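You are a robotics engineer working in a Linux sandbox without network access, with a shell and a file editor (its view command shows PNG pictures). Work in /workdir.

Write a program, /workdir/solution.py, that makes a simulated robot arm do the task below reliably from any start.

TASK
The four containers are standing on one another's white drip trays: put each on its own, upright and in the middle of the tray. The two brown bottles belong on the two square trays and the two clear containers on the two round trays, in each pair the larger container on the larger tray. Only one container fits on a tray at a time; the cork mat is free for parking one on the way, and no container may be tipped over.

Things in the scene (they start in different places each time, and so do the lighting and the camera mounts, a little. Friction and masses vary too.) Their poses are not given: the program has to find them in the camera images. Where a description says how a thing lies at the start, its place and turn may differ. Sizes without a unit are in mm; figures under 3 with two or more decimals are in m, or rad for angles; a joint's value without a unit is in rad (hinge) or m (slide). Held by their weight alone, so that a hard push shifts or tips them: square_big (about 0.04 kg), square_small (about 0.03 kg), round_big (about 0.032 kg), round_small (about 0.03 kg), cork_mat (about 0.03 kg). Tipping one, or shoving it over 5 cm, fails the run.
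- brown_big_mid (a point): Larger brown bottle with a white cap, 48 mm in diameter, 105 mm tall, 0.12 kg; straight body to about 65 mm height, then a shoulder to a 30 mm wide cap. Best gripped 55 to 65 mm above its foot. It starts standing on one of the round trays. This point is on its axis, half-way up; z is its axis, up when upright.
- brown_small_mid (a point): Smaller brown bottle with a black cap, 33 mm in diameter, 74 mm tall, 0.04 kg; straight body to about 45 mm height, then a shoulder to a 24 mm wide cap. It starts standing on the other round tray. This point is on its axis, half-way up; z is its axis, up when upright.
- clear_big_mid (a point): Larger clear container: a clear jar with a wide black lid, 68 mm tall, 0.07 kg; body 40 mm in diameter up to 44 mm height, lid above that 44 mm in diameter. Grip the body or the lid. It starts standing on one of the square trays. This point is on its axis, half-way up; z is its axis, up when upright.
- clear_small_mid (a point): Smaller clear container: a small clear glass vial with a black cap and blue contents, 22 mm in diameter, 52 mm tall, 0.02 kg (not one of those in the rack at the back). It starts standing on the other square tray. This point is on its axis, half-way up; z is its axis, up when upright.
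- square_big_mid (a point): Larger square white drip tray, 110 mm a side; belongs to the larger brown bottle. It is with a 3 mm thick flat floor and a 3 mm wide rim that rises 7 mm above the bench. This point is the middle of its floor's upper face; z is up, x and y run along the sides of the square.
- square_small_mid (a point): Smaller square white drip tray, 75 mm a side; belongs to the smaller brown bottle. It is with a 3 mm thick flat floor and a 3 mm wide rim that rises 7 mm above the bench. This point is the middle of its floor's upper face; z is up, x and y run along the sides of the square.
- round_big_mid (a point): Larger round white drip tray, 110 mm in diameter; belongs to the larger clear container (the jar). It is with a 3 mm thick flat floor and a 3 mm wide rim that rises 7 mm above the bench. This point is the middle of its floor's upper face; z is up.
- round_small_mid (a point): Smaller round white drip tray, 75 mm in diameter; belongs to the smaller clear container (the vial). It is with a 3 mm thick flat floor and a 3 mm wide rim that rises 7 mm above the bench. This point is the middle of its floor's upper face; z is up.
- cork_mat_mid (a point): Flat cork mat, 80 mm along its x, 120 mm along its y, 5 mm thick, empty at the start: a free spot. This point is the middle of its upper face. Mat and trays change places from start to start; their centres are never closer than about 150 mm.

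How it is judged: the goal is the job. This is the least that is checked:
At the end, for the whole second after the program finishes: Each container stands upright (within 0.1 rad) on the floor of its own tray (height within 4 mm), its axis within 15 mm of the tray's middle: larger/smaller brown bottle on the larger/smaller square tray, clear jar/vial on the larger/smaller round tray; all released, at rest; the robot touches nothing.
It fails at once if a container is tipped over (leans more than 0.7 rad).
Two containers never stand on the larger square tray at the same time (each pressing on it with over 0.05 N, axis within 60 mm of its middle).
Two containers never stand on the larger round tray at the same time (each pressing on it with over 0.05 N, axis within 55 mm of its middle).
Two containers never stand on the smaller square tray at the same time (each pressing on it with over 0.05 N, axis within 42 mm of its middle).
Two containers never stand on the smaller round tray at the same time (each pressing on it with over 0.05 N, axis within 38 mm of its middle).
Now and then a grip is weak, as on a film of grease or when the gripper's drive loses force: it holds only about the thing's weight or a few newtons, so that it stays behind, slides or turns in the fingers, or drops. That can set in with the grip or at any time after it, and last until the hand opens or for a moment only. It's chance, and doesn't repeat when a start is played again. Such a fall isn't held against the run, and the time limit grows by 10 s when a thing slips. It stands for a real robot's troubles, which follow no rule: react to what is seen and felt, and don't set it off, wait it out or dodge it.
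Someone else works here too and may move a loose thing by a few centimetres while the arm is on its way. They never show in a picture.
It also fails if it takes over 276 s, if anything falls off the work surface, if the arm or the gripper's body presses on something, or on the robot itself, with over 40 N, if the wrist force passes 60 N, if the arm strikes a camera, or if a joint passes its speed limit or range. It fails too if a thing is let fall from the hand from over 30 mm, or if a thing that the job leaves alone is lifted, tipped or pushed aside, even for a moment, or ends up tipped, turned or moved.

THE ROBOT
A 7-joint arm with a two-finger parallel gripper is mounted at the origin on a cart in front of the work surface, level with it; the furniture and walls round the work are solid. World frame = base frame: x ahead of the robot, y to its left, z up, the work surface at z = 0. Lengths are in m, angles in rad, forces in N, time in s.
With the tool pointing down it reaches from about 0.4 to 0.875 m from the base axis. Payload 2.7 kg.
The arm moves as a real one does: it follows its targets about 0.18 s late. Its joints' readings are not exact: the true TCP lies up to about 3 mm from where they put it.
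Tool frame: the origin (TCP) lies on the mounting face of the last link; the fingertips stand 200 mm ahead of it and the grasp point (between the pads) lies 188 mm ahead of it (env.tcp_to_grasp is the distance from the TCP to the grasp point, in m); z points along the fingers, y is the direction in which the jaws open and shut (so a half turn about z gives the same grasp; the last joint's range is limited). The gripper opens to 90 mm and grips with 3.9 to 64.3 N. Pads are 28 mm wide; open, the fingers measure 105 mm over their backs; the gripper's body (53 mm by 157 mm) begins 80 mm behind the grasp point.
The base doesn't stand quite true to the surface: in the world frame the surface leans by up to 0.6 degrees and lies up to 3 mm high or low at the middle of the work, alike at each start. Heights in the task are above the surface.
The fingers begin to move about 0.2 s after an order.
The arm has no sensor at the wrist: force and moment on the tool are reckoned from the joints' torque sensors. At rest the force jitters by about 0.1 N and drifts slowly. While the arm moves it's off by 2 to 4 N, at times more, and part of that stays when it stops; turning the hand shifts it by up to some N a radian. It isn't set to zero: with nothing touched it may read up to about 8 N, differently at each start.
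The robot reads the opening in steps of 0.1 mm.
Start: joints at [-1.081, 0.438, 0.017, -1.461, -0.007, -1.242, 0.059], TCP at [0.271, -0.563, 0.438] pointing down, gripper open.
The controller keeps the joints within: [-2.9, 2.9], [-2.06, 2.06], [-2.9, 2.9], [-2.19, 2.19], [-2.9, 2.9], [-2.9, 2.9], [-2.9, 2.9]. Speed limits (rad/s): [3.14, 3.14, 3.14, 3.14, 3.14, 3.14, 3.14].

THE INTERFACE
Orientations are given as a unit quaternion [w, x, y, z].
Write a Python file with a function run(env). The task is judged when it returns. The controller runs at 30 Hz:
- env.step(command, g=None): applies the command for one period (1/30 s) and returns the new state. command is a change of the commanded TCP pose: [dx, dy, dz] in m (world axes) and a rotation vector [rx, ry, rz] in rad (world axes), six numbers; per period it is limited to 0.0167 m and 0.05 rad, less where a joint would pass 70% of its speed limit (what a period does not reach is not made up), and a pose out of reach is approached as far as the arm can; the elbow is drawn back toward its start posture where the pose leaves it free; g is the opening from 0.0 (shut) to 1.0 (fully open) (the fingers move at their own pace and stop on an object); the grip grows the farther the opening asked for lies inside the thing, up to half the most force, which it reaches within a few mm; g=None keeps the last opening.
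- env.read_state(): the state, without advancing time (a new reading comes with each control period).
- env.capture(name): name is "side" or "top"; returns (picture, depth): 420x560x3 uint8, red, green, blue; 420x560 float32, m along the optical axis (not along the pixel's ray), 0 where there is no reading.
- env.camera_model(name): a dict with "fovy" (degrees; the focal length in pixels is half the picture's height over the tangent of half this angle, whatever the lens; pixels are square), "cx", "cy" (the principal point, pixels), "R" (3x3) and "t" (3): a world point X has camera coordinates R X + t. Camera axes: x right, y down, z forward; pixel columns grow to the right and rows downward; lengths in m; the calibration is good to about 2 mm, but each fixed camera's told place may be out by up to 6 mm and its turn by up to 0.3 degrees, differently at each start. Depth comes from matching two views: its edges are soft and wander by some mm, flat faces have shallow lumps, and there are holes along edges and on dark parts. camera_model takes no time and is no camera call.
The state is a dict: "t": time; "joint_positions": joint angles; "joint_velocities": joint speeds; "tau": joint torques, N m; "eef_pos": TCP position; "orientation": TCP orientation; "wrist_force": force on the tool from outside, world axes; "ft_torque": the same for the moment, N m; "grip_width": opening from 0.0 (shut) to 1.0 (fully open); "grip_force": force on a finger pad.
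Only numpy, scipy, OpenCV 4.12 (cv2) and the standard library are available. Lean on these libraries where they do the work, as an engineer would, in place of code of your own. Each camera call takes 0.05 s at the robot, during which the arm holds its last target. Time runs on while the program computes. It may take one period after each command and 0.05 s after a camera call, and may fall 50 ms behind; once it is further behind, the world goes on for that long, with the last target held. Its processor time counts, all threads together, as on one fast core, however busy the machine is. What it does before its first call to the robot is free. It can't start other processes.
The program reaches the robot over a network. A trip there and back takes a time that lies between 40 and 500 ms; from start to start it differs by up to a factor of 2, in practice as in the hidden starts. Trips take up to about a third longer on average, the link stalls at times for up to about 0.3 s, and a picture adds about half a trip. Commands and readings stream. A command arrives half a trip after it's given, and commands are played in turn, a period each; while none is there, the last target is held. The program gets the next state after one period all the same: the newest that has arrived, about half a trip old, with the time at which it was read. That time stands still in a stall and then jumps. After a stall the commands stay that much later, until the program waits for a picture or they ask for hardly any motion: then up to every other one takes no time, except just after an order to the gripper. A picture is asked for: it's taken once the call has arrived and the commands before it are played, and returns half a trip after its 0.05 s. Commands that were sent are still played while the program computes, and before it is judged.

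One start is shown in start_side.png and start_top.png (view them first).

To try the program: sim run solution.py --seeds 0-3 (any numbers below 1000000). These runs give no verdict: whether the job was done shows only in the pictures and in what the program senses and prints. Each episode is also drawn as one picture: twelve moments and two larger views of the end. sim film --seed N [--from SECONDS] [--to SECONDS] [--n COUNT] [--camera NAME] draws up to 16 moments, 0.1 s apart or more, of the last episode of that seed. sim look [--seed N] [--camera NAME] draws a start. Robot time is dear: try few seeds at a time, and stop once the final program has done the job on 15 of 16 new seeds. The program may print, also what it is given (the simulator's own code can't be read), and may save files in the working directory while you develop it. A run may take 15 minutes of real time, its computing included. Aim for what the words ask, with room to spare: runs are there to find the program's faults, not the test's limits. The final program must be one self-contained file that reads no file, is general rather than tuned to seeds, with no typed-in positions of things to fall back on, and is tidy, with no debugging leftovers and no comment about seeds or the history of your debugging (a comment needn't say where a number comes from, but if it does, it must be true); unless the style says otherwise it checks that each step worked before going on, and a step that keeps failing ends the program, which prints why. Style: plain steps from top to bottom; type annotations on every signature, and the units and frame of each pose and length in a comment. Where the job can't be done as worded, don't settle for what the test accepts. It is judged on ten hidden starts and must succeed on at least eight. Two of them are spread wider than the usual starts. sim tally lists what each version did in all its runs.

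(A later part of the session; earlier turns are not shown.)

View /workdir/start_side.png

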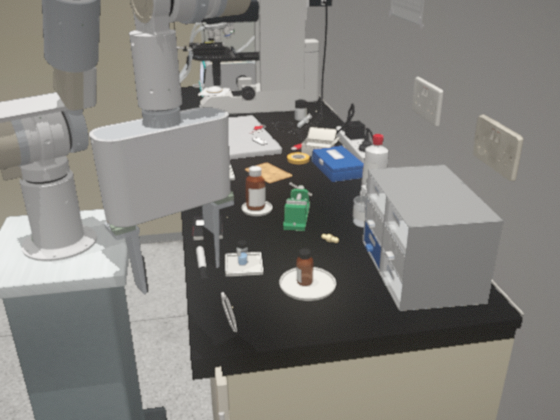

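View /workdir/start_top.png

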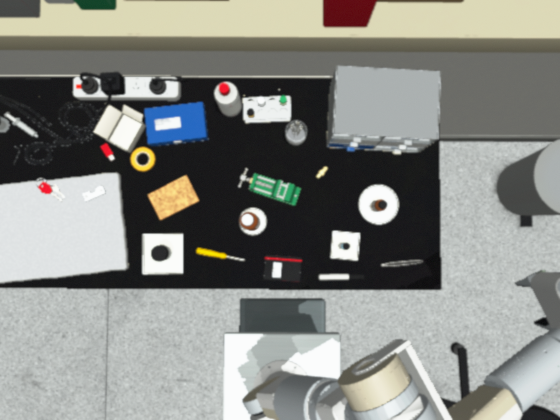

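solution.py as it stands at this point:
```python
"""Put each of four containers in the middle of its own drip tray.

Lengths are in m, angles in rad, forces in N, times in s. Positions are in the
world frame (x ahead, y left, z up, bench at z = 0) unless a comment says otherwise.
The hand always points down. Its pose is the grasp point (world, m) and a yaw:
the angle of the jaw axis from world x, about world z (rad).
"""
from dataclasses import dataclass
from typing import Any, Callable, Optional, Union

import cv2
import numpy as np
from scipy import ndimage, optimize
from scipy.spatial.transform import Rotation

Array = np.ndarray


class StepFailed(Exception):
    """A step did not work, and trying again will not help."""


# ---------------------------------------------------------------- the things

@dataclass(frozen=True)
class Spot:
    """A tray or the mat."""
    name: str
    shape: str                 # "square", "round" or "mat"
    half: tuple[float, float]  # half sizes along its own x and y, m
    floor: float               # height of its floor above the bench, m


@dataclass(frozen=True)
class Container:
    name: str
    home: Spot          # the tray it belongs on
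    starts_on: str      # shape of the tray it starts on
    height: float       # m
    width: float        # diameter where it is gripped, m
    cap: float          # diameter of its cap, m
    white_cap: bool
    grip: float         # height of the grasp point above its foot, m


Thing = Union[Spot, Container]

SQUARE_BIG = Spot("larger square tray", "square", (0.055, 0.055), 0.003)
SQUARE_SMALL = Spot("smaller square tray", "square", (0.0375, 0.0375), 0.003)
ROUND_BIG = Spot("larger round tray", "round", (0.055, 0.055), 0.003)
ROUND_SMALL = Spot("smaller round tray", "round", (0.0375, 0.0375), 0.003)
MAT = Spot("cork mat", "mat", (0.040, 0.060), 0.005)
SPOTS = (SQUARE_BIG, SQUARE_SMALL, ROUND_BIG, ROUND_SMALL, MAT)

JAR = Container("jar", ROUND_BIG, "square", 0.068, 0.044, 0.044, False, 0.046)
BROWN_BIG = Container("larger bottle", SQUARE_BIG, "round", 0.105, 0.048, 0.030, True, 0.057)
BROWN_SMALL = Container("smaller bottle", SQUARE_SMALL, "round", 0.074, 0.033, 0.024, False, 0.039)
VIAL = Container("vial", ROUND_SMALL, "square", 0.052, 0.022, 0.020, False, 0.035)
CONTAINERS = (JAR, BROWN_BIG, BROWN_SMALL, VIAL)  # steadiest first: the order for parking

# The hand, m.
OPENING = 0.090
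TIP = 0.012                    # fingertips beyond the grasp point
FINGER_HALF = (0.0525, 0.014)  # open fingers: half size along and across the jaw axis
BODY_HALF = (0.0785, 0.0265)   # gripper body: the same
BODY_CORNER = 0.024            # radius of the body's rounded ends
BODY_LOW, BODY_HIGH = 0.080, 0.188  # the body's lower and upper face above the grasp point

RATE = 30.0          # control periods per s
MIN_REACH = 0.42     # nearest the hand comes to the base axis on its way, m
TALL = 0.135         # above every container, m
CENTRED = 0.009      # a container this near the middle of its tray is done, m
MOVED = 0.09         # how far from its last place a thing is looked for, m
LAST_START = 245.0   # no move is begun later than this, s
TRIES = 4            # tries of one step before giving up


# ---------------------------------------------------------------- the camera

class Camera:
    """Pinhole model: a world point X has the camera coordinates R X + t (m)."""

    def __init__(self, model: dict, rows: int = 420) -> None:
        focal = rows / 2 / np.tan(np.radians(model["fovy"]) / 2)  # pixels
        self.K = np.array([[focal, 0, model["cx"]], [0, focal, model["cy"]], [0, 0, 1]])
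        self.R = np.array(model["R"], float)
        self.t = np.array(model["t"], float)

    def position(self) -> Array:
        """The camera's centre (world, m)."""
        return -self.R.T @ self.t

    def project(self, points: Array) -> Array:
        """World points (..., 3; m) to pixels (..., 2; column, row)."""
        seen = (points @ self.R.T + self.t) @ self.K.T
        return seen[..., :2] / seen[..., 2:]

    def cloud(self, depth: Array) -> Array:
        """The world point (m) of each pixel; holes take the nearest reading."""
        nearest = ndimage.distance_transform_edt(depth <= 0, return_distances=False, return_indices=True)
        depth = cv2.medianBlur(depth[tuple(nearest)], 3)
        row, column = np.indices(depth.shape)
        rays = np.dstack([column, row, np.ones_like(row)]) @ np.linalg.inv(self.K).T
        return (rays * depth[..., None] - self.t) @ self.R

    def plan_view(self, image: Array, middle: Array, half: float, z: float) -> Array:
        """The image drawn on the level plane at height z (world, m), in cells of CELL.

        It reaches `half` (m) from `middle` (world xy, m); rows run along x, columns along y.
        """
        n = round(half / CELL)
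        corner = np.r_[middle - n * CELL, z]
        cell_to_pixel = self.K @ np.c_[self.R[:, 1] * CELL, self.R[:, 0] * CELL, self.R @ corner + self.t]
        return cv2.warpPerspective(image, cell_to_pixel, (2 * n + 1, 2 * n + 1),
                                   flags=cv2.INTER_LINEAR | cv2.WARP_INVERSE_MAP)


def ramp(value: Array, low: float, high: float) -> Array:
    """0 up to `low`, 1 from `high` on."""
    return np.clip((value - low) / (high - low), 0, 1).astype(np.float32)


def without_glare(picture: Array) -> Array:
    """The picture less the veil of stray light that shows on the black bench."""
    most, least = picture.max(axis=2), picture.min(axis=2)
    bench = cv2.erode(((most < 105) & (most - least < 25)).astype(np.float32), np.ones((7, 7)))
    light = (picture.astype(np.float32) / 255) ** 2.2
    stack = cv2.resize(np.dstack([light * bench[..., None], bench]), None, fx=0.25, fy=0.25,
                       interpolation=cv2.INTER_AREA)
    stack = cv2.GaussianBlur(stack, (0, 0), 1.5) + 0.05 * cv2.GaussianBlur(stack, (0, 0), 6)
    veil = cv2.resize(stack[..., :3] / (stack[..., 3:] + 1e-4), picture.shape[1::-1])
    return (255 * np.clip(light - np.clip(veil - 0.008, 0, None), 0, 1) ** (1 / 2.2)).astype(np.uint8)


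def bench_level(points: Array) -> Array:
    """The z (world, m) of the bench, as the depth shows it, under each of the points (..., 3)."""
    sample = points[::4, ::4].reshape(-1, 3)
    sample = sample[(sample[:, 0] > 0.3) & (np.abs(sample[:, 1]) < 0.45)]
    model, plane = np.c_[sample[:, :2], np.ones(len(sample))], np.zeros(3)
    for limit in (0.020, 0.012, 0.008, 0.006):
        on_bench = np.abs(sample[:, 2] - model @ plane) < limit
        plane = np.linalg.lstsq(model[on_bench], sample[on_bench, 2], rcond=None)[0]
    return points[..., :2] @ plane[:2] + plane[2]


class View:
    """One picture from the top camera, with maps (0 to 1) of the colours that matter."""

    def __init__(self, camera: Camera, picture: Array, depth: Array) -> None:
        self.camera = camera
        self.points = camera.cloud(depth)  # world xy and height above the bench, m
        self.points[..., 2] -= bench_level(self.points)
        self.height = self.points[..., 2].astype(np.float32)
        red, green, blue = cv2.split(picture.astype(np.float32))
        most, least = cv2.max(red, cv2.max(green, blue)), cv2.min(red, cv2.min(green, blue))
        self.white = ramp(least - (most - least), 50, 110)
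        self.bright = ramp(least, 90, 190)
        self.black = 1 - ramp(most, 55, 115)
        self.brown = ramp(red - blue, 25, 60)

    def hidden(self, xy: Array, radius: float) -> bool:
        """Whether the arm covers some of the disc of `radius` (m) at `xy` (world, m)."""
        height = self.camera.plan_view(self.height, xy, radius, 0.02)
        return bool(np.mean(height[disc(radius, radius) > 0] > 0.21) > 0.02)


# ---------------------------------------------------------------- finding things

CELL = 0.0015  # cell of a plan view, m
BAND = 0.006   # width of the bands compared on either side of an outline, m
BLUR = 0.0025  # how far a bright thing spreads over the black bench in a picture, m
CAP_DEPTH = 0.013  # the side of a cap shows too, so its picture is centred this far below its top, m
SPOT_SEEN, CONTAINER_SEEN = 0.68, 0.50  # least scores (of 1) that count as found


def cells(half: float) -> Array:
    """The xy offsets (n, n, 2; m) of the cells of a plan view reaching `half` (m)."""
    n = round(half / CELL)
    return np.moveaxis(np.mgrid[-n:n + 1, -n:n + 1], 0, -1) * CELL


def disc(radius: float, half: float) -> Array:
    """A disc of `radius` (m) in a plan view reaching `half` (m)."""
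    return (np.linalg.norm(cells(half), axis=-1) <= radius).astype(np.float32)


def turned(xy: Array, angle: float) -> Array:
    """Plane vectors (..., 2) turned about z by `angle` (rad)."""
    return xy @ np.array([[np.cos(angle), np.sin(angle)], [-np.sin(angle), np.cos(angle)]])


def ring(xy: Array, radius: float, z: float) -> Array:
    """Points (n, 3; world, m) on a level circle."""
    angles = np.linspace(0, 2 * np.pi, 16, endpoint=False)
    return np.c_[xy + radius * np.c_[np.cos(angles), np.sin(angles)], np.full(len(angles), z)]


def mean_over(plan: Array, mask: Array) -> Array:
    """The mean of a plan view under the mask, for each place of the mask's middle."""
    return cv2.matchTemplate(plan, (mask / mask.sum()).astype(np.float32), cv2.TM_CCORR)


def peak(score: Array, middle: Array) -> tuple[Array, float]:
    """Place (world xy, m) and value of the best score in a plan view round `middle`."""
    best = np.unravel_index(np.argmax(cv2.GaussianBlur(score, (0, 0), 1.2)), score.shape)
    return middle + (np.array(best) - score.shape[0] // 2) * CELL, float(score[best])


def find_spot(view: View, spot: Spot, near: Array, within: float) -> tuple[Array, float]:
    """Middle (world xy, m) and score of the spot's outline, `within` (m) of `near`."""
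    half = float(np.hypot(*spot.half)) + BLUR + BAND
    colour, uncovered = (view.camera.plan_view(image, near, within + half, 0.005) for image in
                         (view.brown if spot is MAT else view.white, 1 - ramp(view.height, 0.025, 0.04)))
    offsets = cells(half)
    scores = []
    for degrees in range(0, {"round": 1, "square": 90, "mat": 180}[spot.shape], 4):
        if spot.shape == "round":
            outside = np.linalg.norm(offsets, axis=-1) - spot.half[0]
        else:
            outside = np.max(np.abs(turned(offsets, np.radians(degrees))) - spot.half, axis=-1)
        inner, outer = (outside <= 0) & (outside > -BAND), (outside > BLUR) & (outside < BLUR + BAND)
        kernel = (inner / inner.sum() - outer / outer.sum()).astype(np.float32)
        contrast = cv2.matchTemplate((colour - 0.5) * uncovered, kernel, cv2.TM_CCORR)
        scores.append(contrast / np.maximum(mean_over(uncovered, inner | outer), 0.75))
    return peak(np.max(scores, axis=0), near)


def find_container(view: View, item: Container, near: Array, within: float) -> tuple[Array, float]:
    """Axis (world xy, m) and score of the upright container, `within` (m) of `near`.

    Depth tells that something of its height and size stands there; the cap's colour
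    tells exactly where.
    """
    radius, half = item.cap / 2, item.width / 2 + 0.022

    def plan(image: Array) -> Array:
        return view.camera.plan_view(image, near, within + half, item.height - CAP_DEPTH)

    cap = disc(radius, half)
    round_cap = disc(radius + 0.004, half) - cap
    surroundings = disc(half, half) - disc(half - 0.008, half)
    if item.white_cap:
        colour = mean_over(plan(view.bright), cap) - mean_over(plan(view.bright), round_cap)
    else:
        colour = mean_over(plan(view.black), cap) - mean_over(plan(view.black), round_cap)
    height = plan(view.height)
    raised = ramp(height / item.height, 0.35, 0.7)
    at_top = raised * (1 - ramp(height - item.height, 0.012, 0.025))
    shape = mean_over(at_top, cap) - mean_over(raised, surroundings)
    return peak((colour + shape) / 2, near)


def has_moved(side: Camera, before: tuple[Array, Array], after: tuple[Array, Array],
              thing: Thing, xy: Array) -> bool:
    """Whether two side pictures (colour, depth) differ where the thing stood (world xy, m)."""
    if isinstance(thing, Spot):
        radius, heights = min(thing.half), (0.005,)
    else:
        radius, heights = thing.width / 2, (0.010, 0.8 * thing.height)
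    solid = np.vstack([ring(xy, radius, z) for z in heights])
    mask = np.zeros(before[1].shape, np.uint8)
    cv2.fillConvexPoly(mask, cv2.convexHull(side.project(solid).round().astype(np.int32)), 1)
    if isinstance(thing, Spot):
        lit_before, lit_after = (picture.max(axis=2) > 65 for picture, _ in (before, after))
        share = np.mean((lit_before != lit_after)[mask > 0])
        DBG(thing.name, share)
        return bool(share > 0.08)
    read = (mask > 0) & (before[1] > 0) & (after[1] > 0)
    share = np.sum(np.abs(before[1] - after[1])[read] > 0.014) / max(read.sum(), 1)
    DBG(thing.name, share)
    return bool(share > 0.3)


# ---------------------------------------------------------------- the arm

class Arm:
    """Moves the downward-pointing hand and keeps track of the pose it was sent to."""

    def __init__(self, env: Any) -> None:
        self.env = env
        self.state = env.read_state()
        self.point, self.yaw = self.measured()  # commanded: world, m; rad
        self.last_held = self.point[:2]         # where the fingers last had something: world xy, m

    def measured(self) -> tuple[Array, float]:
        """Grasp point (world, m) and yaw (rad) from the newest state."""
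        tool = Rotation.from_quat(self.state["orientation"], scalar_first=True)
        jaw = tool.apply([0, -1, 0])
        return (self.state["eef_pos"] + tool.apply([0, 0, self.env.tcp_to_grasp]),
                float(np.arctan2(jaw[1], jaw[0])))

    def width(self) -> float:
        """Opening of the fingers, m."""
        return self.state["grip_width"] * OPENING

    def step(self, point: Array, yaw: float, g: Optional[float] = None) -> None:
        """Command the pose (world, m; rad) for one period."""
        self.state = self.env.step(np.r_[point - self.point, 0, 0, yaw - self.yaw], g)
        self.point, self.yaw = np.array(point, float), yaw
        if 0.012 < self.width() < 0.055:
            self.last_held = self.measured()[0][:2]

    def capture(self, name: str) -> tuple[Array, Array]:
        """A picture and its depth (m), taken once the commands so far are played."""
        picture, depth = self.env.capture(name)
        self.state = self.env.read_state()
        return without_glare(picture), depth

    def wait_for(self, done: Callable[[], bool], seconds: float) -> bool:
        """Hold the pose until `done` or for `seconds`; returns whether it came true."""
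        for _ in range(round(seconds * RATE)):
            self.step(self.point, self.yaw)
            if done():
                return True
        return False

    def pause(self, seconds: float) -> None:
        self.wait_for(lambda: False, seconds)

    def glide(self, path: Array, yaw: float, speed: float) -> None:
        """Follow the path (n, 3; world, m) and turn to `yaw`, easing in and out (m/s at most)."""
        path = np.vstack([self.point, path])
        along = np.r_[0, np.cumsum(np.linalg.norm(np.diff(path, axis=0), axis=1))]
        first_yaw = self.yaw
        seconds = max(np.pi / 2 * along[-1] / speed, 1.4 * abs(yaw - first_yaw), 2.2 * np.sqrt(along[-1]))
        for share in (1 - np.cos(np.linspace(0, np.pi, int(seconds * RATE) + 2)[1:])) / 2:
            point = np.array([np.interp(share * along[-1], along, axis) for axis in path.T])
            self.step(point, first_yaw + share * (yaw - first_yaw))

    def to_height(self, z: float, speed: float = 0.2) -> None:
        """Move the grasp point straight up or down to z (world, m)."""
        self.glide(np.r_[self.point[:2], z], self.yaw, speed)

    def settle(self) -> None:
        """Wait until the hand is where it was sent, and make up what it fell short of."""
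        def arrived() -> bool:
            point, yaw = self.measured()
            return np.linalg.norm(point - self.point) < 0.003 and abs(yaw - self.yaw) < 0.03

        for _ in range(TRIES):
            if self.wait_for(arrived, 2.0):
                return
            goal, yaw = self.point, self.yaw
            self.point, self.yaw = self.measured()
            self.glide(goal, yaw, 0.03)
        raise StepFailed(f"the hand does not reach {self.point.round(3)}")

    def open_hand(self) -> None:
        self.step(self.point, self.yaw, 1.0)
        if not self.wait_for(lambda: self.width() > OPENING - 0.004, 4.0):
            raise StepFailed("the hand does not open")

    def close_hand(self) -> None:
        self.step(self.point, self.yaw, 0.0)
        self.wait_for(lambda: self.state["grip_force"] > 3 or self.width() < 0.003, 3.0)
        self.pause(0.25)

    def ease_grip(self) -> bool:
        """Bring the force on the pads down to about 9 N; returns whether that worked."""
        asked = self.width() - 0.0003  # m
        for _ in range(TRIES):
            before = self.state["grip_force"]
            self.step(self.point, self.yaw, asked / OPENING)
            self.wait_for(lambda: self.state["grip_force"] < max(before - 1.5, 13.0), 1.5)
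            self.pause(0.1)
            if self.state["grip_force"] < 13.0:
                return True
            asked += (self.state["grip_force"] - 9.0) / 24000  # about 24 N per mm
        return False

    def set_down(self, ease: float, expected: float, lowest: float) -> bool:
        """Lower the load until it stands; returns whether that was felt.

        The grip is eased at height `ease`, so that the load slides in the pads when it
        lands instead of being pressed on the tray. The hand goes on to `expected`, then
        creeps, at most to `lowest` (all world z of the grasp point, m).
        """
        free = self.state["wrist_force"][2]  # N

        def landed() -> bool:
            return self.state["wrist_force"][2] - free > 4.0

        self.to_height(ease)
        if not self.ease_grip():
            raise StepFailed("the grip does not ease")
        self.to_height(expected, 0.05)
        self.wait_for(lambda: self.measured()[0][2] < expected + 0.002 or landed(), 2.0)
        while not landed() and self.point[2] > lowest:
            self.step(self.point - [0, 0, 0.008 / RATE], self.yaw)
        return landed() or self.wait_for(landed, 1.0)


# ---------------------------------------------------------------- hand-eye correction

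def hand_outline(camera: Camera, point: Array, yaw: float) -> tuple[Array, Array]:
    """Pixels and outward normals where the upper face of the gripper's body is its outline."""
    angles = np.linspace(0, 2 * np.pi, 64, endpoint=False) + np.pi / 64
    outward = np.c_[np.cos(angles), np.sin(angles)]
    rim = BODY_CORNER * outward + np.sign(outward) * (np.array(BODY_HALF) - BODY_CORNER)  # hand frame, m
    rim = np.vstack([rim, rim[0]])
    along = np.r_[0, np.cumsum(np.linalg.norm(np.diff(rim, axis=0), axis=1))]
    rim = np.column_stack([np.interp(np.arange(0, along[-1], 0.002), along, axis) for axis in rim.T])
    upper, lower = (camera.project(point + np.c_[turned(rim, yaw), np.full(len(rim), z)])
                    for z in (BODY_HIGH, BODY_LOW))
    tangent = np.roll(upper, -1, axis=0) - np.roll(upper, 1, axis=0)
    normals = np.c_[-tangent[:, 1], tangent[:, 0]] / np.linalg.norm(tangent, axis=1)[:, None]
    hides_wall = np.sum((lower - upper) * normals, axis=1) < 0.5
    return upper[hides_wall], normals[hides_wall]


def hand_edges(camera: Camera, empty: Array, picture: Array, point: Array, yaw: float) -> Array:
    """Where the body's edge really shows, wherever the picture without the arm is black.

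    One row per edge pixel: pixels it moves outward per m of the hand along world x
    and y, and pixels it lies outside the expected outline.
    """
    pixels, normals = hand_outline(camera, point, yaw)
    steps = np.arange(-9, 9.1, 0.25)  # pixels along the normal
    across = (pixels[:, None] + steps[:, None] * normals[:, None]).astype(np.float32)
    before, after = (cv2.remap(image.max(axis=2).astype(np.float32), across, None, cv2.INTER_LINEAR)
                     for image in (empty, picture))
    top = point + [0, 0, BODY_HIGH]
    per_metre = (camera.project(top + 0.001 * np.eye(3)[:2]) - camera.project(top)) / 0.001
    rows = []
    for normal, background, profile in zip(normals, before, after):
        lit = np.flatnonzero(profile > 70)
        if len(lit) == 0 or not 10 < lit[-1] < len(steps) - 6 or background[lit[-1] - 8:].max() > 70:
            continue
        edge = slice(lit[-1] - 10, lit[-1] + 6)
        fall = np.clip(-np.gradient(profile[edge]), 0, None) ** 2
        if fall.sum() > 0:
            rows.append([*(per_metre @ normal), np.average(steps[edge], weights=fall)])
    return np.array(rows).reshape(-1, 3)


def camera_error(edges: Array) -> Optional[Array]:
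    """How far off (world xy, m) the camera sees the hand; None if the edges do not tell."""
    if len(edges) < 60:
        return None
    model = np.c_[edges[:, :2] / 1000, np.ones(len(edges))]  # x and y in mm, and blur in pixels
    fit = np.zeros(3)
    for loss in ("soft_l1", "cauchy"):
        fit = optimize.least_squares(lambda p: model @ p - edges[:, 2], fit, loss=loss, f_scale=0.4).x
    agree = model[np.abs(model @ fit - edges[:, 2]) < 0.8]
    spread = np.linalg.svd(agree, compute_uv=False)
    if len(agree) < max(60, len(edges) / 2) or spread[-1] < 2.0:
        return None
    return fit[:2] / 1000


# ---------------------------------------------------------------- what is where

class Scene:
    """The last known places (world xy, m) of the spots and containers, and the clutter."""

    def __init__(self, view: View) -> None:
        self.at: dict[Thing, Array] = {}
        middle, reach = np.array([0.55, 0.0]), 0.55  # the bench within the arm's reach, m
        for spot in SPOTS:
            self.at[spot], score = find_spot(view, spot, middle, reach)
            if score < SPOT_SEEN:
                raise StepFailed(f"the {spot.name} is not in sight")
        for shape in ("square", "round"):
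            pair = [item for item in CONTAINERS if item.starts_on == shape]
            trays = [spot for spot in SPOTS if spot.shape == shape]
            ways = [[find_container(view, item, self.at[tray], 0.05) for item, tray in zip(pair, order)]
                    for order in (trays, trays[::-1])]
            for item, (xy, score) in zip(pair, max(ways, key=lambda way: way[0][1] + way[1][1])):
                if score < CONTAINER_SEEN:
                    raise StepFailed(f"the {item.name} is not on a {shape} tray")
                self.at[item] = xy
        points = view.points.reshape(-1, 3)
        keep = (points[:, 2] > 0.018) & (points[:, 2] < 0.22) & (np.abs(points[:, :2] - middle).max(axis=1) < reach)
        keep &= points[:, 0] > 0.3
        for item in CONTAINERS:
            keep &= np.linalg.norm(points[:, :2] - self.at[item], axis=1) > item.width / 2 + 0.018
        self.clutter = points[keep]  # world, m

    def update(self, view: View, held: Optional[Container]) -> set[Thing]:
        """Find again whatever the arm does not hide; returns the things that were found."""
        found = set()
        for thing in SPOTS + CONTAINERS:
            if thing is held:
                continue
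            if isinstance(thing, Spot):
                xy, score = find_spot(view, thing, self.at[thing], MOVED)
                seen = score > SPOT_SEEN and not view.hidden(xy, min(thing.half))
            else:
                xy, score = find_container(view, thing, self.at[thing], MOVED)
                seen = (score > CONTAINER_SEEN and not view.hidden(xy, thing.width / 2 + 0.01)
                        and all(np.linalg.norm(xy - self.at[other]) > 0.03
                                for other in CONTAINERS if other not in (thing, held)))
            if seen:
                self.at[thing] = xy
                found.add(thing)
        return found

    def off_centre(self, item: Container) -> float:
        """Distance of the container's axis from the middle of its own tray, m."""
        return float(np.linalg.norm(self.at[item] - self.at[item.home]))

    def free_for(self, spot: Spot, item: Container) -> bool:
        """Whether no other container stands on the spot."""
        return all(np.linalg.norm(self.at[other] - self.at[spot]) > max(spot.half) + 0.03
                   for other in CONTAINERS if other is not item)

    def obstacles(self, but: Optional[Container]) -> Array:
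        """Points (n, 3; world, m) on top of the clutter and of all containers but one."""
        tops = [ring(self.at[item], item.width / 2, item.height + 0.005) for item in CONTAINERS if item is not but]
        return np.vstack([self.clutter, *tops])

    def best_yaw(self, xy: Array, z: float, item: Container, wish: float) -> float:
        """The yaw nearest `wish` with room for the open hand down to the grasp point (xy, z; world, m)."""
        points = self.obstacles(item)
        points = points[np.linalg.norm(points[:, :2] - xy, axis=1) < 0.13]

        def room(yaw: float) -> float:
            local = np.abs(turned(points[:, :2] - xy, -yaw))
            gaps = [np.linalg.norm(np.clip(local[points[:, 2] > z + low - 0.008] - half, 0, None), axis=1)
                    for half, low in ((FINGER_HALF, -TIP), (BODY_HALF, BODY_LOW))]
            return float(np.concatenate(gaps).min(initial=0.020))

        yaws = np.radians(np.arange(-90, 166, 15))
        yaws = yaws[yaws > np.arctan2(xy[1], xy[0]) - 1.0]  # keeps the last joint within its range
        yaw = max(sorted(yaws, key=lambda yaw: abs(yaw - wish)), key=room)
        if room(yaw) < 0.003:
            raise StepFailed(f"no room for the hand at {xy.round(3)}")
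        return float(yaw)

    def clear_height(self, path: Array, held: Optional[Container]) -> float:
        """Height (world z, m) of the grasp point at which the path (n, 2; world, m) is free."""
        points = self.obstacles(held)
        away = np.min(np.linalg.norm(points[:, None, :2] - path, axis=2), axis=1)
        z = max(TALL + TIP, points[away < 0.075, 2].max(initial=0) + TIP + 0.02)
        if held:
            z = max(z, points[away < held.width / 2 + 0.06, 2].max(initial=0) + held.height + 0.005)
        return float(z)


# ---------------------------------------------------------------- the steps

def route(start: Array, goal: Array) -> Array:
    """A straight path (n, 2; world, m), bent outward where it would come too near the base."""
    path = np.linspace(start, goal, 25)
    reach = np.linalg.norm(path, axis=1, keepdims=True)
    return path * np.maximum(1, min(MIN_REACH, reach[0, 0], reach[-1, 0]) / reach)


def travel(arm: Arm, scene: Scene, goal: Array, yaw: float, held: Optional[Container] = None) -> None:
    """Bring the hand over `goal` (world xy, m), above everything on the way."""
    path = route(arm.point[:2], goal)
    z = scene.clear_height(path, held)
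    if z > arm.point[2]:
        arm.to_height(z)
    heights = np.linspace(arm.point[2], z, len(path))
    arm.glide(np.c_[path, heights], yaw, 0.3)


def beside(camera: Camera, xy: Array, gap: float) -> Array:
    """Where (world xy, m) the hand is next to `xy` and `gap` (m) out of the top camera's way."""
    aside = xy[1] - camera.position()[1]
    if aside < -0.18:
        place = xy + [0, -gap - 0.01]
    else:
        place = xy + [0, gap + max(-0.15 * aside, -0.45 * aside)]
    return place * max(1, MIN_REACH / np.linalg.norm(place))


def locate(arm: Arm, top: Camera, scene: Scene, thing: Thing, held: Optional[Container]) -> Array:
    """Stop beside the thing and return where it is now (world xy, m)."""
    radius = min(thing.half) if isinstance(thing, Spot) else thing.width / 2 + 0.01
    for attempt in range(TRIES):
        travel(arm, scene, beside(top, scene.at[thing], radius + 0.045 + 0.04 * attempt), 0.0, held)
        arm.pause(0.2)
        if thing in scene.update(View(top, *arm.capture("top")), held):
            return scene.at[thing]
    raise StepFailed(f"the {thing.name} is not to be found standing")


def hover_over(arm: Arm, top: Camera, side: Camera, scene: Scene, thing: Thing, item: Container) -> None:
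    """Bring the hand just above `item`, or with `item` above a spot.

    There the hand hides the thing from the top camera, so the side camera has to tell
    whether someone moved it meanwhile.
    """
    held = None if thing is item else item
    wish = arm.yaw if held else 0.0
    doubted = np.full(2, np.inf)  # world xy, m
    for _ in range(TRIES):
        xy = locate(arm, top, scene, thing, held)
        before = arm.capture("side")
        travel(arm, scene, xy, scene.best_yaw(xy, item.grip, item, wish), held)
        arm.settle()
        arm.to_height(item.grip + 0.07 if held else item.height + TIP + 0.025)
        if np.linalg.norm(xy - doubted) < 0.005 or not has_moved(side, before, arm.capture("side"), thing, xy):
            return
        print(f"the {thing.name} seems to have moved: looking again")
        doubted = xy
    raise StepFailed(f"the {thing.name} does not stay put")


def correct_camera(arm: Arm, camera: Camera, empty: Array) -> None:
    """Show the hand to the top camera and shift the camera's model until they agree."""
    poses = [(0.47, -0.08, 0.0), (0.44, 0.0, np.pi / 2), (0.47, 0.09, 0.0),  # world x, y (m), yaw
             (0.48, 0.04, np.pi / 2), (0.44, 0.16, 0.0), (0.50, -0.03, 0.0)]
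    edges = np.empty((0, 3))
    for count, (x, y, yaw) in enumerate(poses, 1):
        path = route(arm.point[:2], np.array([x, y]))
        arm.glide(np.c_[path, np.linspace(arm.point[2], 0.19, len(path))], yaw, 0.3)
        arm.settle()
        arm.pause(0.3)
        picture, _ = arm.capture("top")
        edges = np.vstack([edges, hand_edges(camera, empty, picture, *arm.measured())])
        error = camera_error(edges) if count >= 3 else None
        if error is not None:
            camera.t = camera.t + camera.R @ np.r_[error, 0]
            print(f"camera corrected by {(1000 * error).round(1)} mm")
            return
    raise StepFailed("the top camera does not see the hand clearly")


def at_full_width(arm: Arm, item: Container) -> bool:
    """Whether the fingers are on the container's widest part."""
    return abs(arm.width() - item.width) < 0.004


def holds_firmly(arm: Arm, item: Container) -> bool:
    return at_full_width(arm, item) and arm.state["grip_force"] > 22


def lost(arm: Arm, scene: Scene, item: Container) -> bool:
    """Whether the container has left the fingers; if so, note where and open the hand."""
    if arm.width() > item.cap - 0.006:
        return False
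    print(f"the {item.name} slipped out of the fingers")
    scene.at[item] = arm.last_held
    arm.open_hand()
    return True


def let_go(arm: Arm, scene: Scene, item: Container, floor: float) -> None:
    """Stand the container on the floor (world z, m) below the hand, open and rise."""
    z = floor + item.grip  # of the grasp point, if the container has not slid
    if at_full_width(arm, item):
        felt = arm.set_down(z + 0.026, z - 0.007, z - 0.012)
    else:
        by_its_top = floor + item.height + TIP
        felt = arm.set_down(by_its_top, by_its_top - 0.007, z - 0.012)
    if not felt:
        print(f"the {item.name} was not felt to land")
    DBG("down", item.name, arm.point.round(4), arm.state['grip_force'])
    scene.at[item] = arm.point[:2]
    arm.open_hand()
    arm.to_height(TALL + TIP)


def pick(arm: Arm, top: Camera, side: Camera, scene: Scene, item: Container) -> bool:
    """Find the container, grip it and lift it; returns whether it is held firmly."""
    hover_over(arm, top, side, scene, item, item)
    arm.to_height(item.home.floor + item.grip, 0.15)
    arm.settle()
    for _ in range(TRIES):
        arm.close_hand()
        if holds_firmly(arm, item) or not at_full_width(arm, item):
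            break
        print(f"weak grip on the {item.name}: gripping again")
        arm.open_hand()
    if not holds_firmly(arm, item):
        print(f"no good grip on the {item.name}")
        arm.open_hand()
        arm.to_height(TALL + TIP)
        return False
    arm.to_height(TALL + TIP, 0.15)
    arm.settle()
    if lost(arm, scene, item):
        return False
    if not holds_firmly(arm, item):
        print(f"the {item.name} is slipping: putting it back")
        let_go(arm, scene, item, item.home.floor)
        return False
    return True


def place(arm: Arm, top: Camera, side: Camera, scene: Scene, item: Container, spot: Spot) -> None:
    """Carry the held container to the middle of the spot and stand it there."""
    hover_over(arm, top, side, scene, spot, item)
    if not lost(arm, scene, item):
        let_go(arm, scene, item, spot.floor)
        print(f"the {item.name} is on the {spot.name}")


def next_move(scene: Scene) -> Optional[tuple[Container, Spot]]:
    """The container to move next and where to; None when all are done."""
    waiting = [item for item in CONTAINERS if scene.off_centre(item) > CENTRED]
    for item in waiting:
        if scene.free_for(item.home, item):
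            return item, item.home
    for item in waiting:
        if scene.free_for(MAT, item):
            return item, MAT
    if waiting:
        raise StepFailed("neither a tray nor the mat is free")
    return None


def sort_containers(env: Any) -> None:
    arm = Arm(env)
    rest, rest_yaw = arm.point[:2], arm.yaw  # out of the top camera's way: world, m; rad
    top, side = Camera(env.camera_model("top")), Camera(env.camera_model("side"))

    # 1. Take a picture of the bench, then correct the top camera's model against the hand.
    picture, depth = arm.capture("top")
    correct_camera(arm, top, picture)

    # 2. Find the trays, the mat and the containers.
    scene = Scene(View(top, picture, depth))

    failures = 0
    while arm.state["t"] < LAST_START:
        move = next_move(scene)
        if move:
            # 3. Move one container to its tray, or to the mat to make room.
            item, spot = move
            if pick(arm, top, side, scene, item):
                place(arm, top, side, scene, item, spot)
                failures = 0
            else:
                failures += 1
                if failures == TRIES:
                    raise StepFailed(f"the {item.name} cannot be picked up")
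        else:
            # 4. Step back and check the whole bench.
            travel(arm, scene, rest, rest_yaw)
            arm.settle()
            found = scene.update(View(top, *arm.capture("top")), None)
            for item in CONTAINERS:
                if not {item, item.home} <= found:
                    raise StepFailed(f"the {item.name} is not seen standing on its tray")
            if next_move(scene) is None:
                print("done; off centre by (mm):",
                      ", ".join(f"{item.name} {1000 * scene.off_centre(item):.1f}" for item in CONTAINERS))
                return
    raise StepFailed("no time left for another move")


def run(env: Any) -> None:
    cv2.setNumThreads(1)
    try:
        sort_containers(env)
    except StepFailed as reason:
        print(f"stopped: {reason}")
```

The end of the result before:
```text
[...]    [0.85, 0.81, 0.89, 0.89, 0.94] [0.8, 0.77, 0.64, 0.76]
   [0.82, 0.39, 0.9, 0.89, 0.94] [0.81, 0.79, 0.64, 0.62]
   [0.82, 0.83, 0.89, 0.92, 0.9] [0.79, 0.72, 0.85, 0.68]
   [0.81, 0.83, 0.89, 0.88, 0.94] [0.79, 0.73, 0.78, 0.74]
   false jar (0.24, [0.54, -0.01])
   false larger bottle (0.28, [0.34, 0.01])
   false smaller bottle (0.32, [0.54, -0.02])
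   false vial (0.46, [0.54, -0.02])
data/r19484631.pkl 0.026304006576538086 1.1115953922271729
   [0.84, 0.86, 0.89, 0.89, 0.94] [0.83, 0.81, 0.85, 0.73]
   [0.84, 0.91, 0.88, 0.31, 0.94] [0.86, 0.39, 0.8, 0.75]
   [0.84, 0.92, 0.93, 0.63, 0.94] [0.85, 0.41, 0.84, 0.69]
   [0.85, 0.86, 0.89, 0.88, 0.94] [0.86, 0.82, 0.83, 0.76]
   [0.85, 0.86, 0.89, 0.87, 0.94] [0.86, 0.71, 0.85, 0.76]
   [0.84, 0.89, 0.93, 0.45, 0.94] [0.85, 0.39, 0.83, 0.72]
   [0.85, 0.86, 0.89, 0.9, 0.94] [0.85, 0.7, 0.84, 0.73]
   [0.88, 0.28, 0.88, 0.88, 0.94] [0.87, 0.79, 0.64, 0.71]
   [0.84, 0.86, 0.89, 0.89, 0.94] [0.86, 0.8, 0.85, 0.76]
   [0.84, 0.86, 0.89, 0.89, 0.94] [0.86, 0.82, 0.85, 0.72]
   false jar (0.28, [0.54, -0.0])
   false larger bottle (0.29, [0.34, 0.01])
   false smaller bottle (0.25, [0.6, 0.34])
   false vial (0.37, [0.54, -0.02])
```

```bash
cd /workdir; python3 - <<'E'
import re
s=open('solution.py').read()
def rep(a,b):
    global s
    assert a in s,a
    s=s.replace(a,b)
def between(a,b,new):
    global s
    i=s.index(a);j=s.index(b,i);s=s[:i]+new+s[j:]
s=re.sub(r" *DBG\(.*\n","",s)
between("        found = set()","    def off_centre",'''        found = set()
        for thing in SPOTS + CONTAINERS:
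            if thing is held or view.hidden(self.at[thing], view_radius(thing)):
                continue
            if isinstance(thing, Spot):
                xy, score = find_spot(view, thing, self.at[thing], MOVED)
                seen = score > SPOT_SEEN
            else:
                xy, score = find_container(view, thing, self.at[thing], MOVED)
                seen = score > CONTAINER_SEEN and all(np.linalg.norm(xy - self.at[other]) > 0.03
                                                      for other in CONTAINERS if other not in (thing, held))
            if seen and not view.hidden(xy, view_radius(thing)):
                if np.linalg.norm(xy - self.at[thing]) > 0.012:
                    print(f"the {thing.name} has shifted by {(1000 * (xy - self.at[thing])).round()} mm")
                self.at[thing] = xy
                found.add(thing)
        return found

''')
rep('''class Scene:''','''def view_radius(thing: Thing) -> float:
    """How far round its middle the thing has to be in view to be found, m."""
    return min(thing.half) if isinstance(thing, Spot) else thing.width / 2 + 0.01


class Scene:''')
rep("""    radius = min(thing.half) if isinstance(thing, Spot) else thing.width / 2 + 0.01
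    for attempt in range(TRIES):
        travel(arm, scene, beside(top, scene.at[thing], radius + 0.045 + 0.04 * attempt), 0.0, held)
""","""    for attempt in range(TRIES):
        gap = view_radius(thing) + 0.045 + 0.04 * attempt  # m
        travel(arm, scene, beside(top, scene.at[thing], gap), 0.0, held)
""")
rep("held.height + 0.005)\n        return","held.height + TIP)\n        return")
rep("""        arm.settle()
        arm.to_height(item.grip + 0.07""","""        arm.settle()
        if held and not in_fingers(arm, held):
            return
        arm.to_height(item.grip + 0.07""")
between("def at_full_width","def lost(","")
rep('''def locate(''','''def in_fingers(arm: Arm, item: Container) -> bool:
    """Whether the shut fingers have any part of the container between them."""
    return arm.width() > item.cap - 0.006


def at_full_width(arm: Arm, item: Container) -> bool:
    """Whether the fingers are on the container's widest part."""
    return abs(arm.width() - item.width) < 0.004


def holds_firmly(arm: Arm, item: Container) -> bool:
    return at_full_width(arm, item) and arm.state["grip_force"] > 22


def locate(''')
rep("    if arm.width() > item.cap - 0.006:\n        return False\n    print","    if in_fingers(arm, item):\n        return False\n    print")
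open('solution.py','w').write(s)
E
cat solution.py wrap.py > dev.py; sim run dev.py --seeds 9-16
```

```text
seed 9: ran (117.93 s, 3.23 s of it while the program computed)
  peaks (forces smoothed over 0.04 s; joint_speed as a share of its limit): {'wrist_N': 23.73, 'joint_speed': 0.39}
  printed:
    10.8 camera corrected by [7.8 0.3] mm
    31.6 the jar is on the cork mat
    50.7 the larger bottle is on the larger square tray
    54.7 the vial seems to have moved: looking again
    72.3 the vial is on the smaller round tray
    90.3 the smaller bottle is on the smaller square tray
    111.9 the jar is on the larger round tray
    116.4 done; off centre by (mm): jar 1.5, larger bottle 5.4, smaller bottle 4.2, vial 0.0
    data/r20557364.pkl
seed 10: stopped at 44.88 s: the force at the wrist passed 60 N (44.88 s, 1.6 s of it while the program computed)
  peaks (forces smoothed over 0.04 s; joint_speed as a share of its limit): {'wrist_N': 60.32, 'joint_speed': 0.39}
  printed:
    10.6 camera corrected by [ 1.3 -0.8] mm
    17.5 weak grip on the jar: gripping again
    29.7 the jar is on the cork mat
    data/r20474888.pkl
seed 11: ran (140.94 s, 3.29 s of it while the program computed)
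  peaks (forces smoothed over 0.04 s; joint_speed as a share of its limit): {'wrist_N': 27.1, 'joint_speed': 0.39}
  printed:
    11.8 camera corrected by [-6.2 -2.6] mm
    31.5 the jar is on the cork mat
    53.9 the larger bottle is on the larger square tray
    74.3 the jar is on the larger round tray
    94.7 the smaller bottle is on the cork mat
    113.5 the vial is on the smaller round tray
    134.1 the smaller bottle is on the smaller square tray
    139.4 done; off centre by (mm): jar 3.4, larger bottle 3.4, smaller bottle 2.1, vial 1.5
    data/r20570982.pkl
seed 12: ran (142.54 s, 3.42 s of it while the program computed)
  peaks (forces smoothed over 0.04 s; joint_speed as a share of its limit): {'wrist_N': 28.78, 'joint_speed': 0.39}
  printed:
    11.1 camera corrected by [0.6 0.9] mm
    32.5 the jar is on the cork mat
    51.8 the larger bottle is on the larger square tray
    73.9 the jar is on the larger round tray
    95.3 the smaller bottle is on the cork mat
    116.1 the vial is on the smaller round tray
    120.9    moved vial [6.  1.5]
    137.8 the smaller bottle is on the smaller square tray
    141.0    moved smaller bottle [3. 3.]
    141.0 done; off centre by (mm): jar 3.4, larger bottle 4.5, smaller bottle 4.2, vial 6.2
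    data/r20563609.pkl
seed 13: ran (129.61 s, 3.07 s of it while the program computed)
  peaks (forces smoothed over 0.04 s; joint_speed as a share of its limit): {'wrist_N': 33.54, 'joint_speed': 0.39}
  printed:
    12.3 camera corrected by [ 2.7 -0.2] mm
    37.9 the jar is on the cork mat
    39.9    moved jar [4.5 0. ]
    59.8 the larger bottle is on the larger square tray
    82.1 the vial is on the smaller round tray
    94.9    moved vial [ 3.  -4.5]
    103.5 the smaller bottle is on the smaller square tray
    105.6    moved smaller bottle [6. 3.]
    124.1 the jar is on the larger round tray
    128.0 done; off centre by (mm): jar 2.1, larger bottle 3.0, smaller bottle 6.0, vial 5.4
    data/r20625746.pkl
seed 14: ran (115.2 s, 2.66 s of it while the program computed)
  peaks (forces smoothed over 0.04 s; joint_speed as a share of its limit): {'wrist_N': 26.06, 'joint_speed': 0.39}
  printed:
    10.8 camera corrected by [-0.7  4.1] mm
    28.2 the jar is on the cork mat
    46.1 the larger bottle is on the larger square tray
    66.2 the vial is on the smaller round tray
    73.7 weak grip on the smaller bottle: gripping again
    88.9 the smaller bottle is on the smaller square tray
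    107.6 the jar is on the larger round tray
    113.7 done; off centre by (mm): jar 0.0, larger bottle 1.5, smaller bottle 3.4, vial 3.0
    data/r20676855.pkl
seed 15: ran (130.22 s, 3.42 s of it while the program computed)
  peaks (forces smoothed over 0.04 s; joint_speed as a share of its limit): {'wrist_N': 20.82, 'joint_speed': 0.39}
  printed:
    11.4 camera corrected by [1.1 0.3] mm
    21.4 weak grip on the jar: gripping again
    36.4 the jar is on the cork mat
    59.3 the smaller bottle is on the smaller square tray
    79.6 the vial is on the smaller round tray
    97.5 the larger bottle is on the larger square tray
    117.6 the jar is on the larger round tray
    122.4 the vial has shifted by [90. -5.] mm
    122.4    moved vial [90.  -4.5]
    128.6 stopped: no room for the hand at [0.752 0.093]
    data/r20720094.pkl
seed 16: ran (135.38 s, 3.24 s of it while the program computed)
  peaks (forces smoothed over 0.04 s; joint_speed as a share of its limit): {'wrist_N': 21.96, 'joint_speed': 0.39}
  printed:
    10.9 camera corrected by [-2.2 -5.9] mm
    20.3 weak grip on the jar: gripping again
    35.8 the jar is on the cork mat
    54.8 the smaller bottle is on the smaller square tray
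    75.8 the jar is on the larger round tray
    77.9    moved jar [-1.5 -4.5]
    92.9 the larger bottle is on the cork mat
    110.8 the vial is on the smaller round tray
    113.2    moved larger bottle [3. 3.]
    128.5 the larger bottle is on the larger square tray
    133.8 done; off centre by (mm): jar 4.7, larger bottle 3.0, smaller bottle 2.1, vial 3.0
    data/r20734341.pkl
seed 9 drawn, picture: /workdir/pics/film_24_9.png
seed 10 drawn, picture: /workdir/pics/film_24_10.png
seed 11 drawn, picture: /workdir/pics/film_24_11.png
seed 12 drawn, picture: /workdir/pics/film_24_12.png
seed 13 drawn, picture: /workdir/pics/film_24_13.png
seed 14 drawn, picture: /workdir/pics/film_24_14.png
seed 15 drawn, picture: /workdir/pics/film_24_15.png
seed 16 drawn, picture: /workdir/pics/film_24_16.png
8 run
```

```bash
cd /workdir; sim film --seed 10 --from 35 --to 44.9 --n 16 --camera side; ls data; python3 - <<'E'
import pickle,numpy as np,cv2,solution as S
d=pickle.load(open('data/r20720094.pkl','rb'));cam=S.Camera(d['top']);T=d['shots']
for s in T[-7:]:
    v=S.View(cam,S.without_glare(s[1][0]),s[1][1].astype('f'));print(s[2]['t'],S.find_container(v,S.VIAL,np.array([.66,.097]),.02),S.find_container(v,S.VIAL,np.array([.75,.093]),.02))
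h=cv2.applyColorMap(np.clip((v.height+.02)/.14*255,0,255).astype('uint8'),cv2.COLORMAP_TURBO)
s=T[-2];v=S.View(cam,S.without_glare(s[1][0]),s[1][1].astype('f'));h=cv2.applyColorMap(np.clip((v.height+.02)/.14*255,0,255).astype('uint8'),cv2.COLORMAP_TURBO)
cv2.imwrite('m.png',cv2.resize(np.hstack([s[1][0][60:260,140:340,::-1],h[60:260,140:340]]),None,fx=4,fy=4))
E
```

View /workdir/m.png

```text
picture: /workdir/pics/part_0_10.png
ex.pkl
g0.pkl
g1.pkl
r19416227.pkl
r19428051.pkl
r19484631.pkl
r19708144.pkl
r19815037.pkl
r20221857.pkl
r20557364.pkl
r20563609.pkl
r20570982.pkl
r20625746.pkl
r20676855.pkl
r20720094.pkl
r20734341.pkl
71.55 (array([0.6465, 0.1075]), 4.9343245906531674e-17) (array([0.753, 0.093]), 0.8026508092880249)
81.5333 (array([0.66 , 0.097]), 0.728375256061554) (array([0.753, 0.093]), 0.806473970413208)
89.7833 (array([0.66 , 0.097]), 0.7017698287963867) (array([0.753 , 0.0945]), 0.7629059553146362)
99.6 (array([0.66 , 0.097]), 0.6677214503288269) (array([0.7545, 0.093 ]), 0.7583818435668945)
109.3917 (array([0.6615, 0.097 ]), 0.7358353137969971) (array([0.7545, 0.0945]), 0.7728108167648315)
122.1917 (array([0.6615, 0.0985]), 0.6890183687210083) (array([0.7545, 0.093 ]), 0.8022923469543457)
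127.975 (array([0.66 , 0.097]), 0.7283961176872253) (array([0.753, 0.093]), 0.8007267713546753)
```

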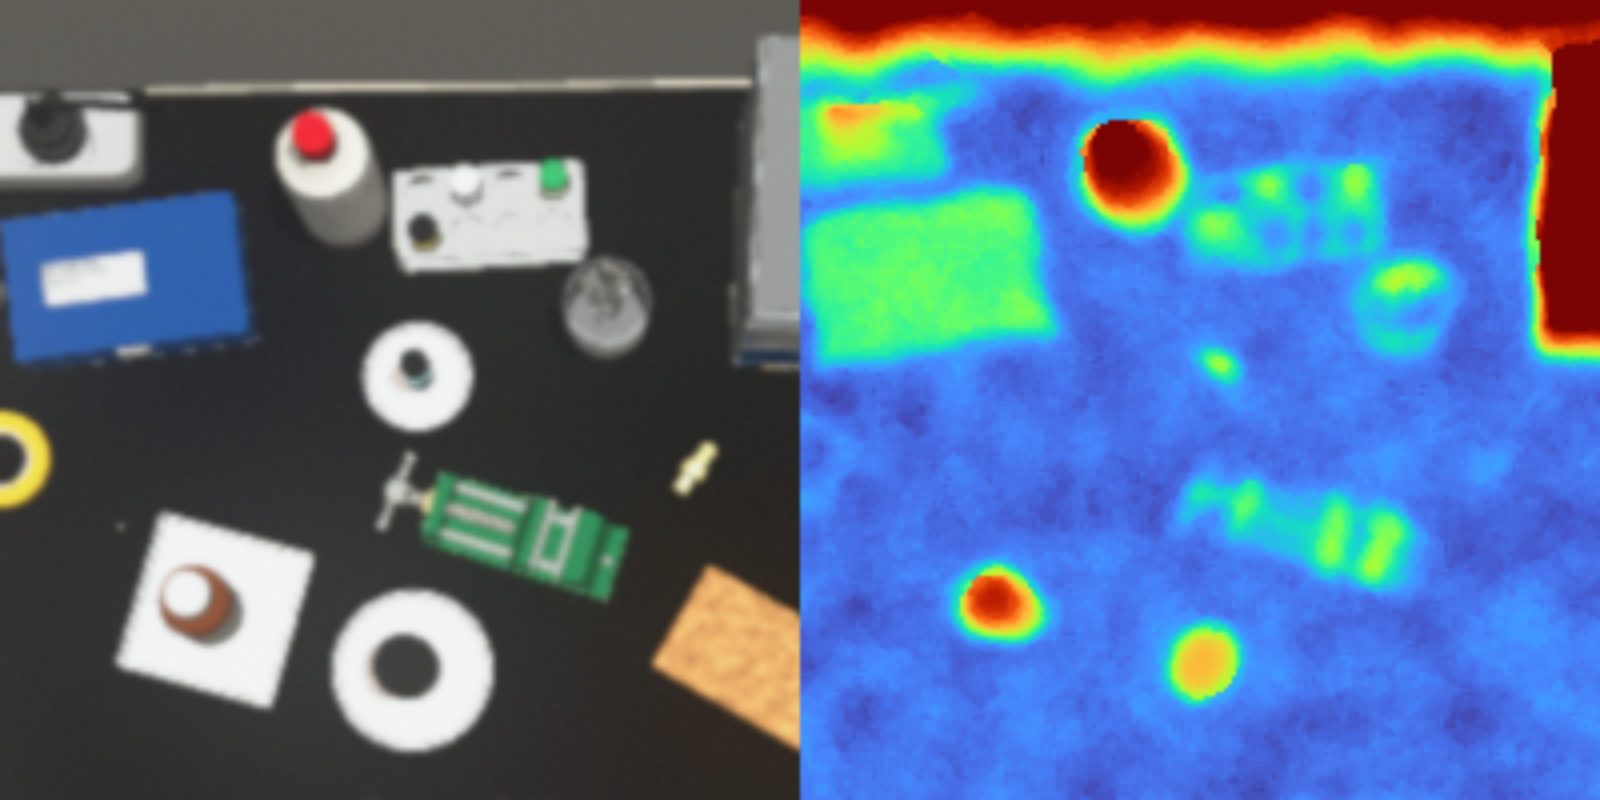

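View /workdir/pics/part_0_10.png

View /workdir/pics/film_24_10.png

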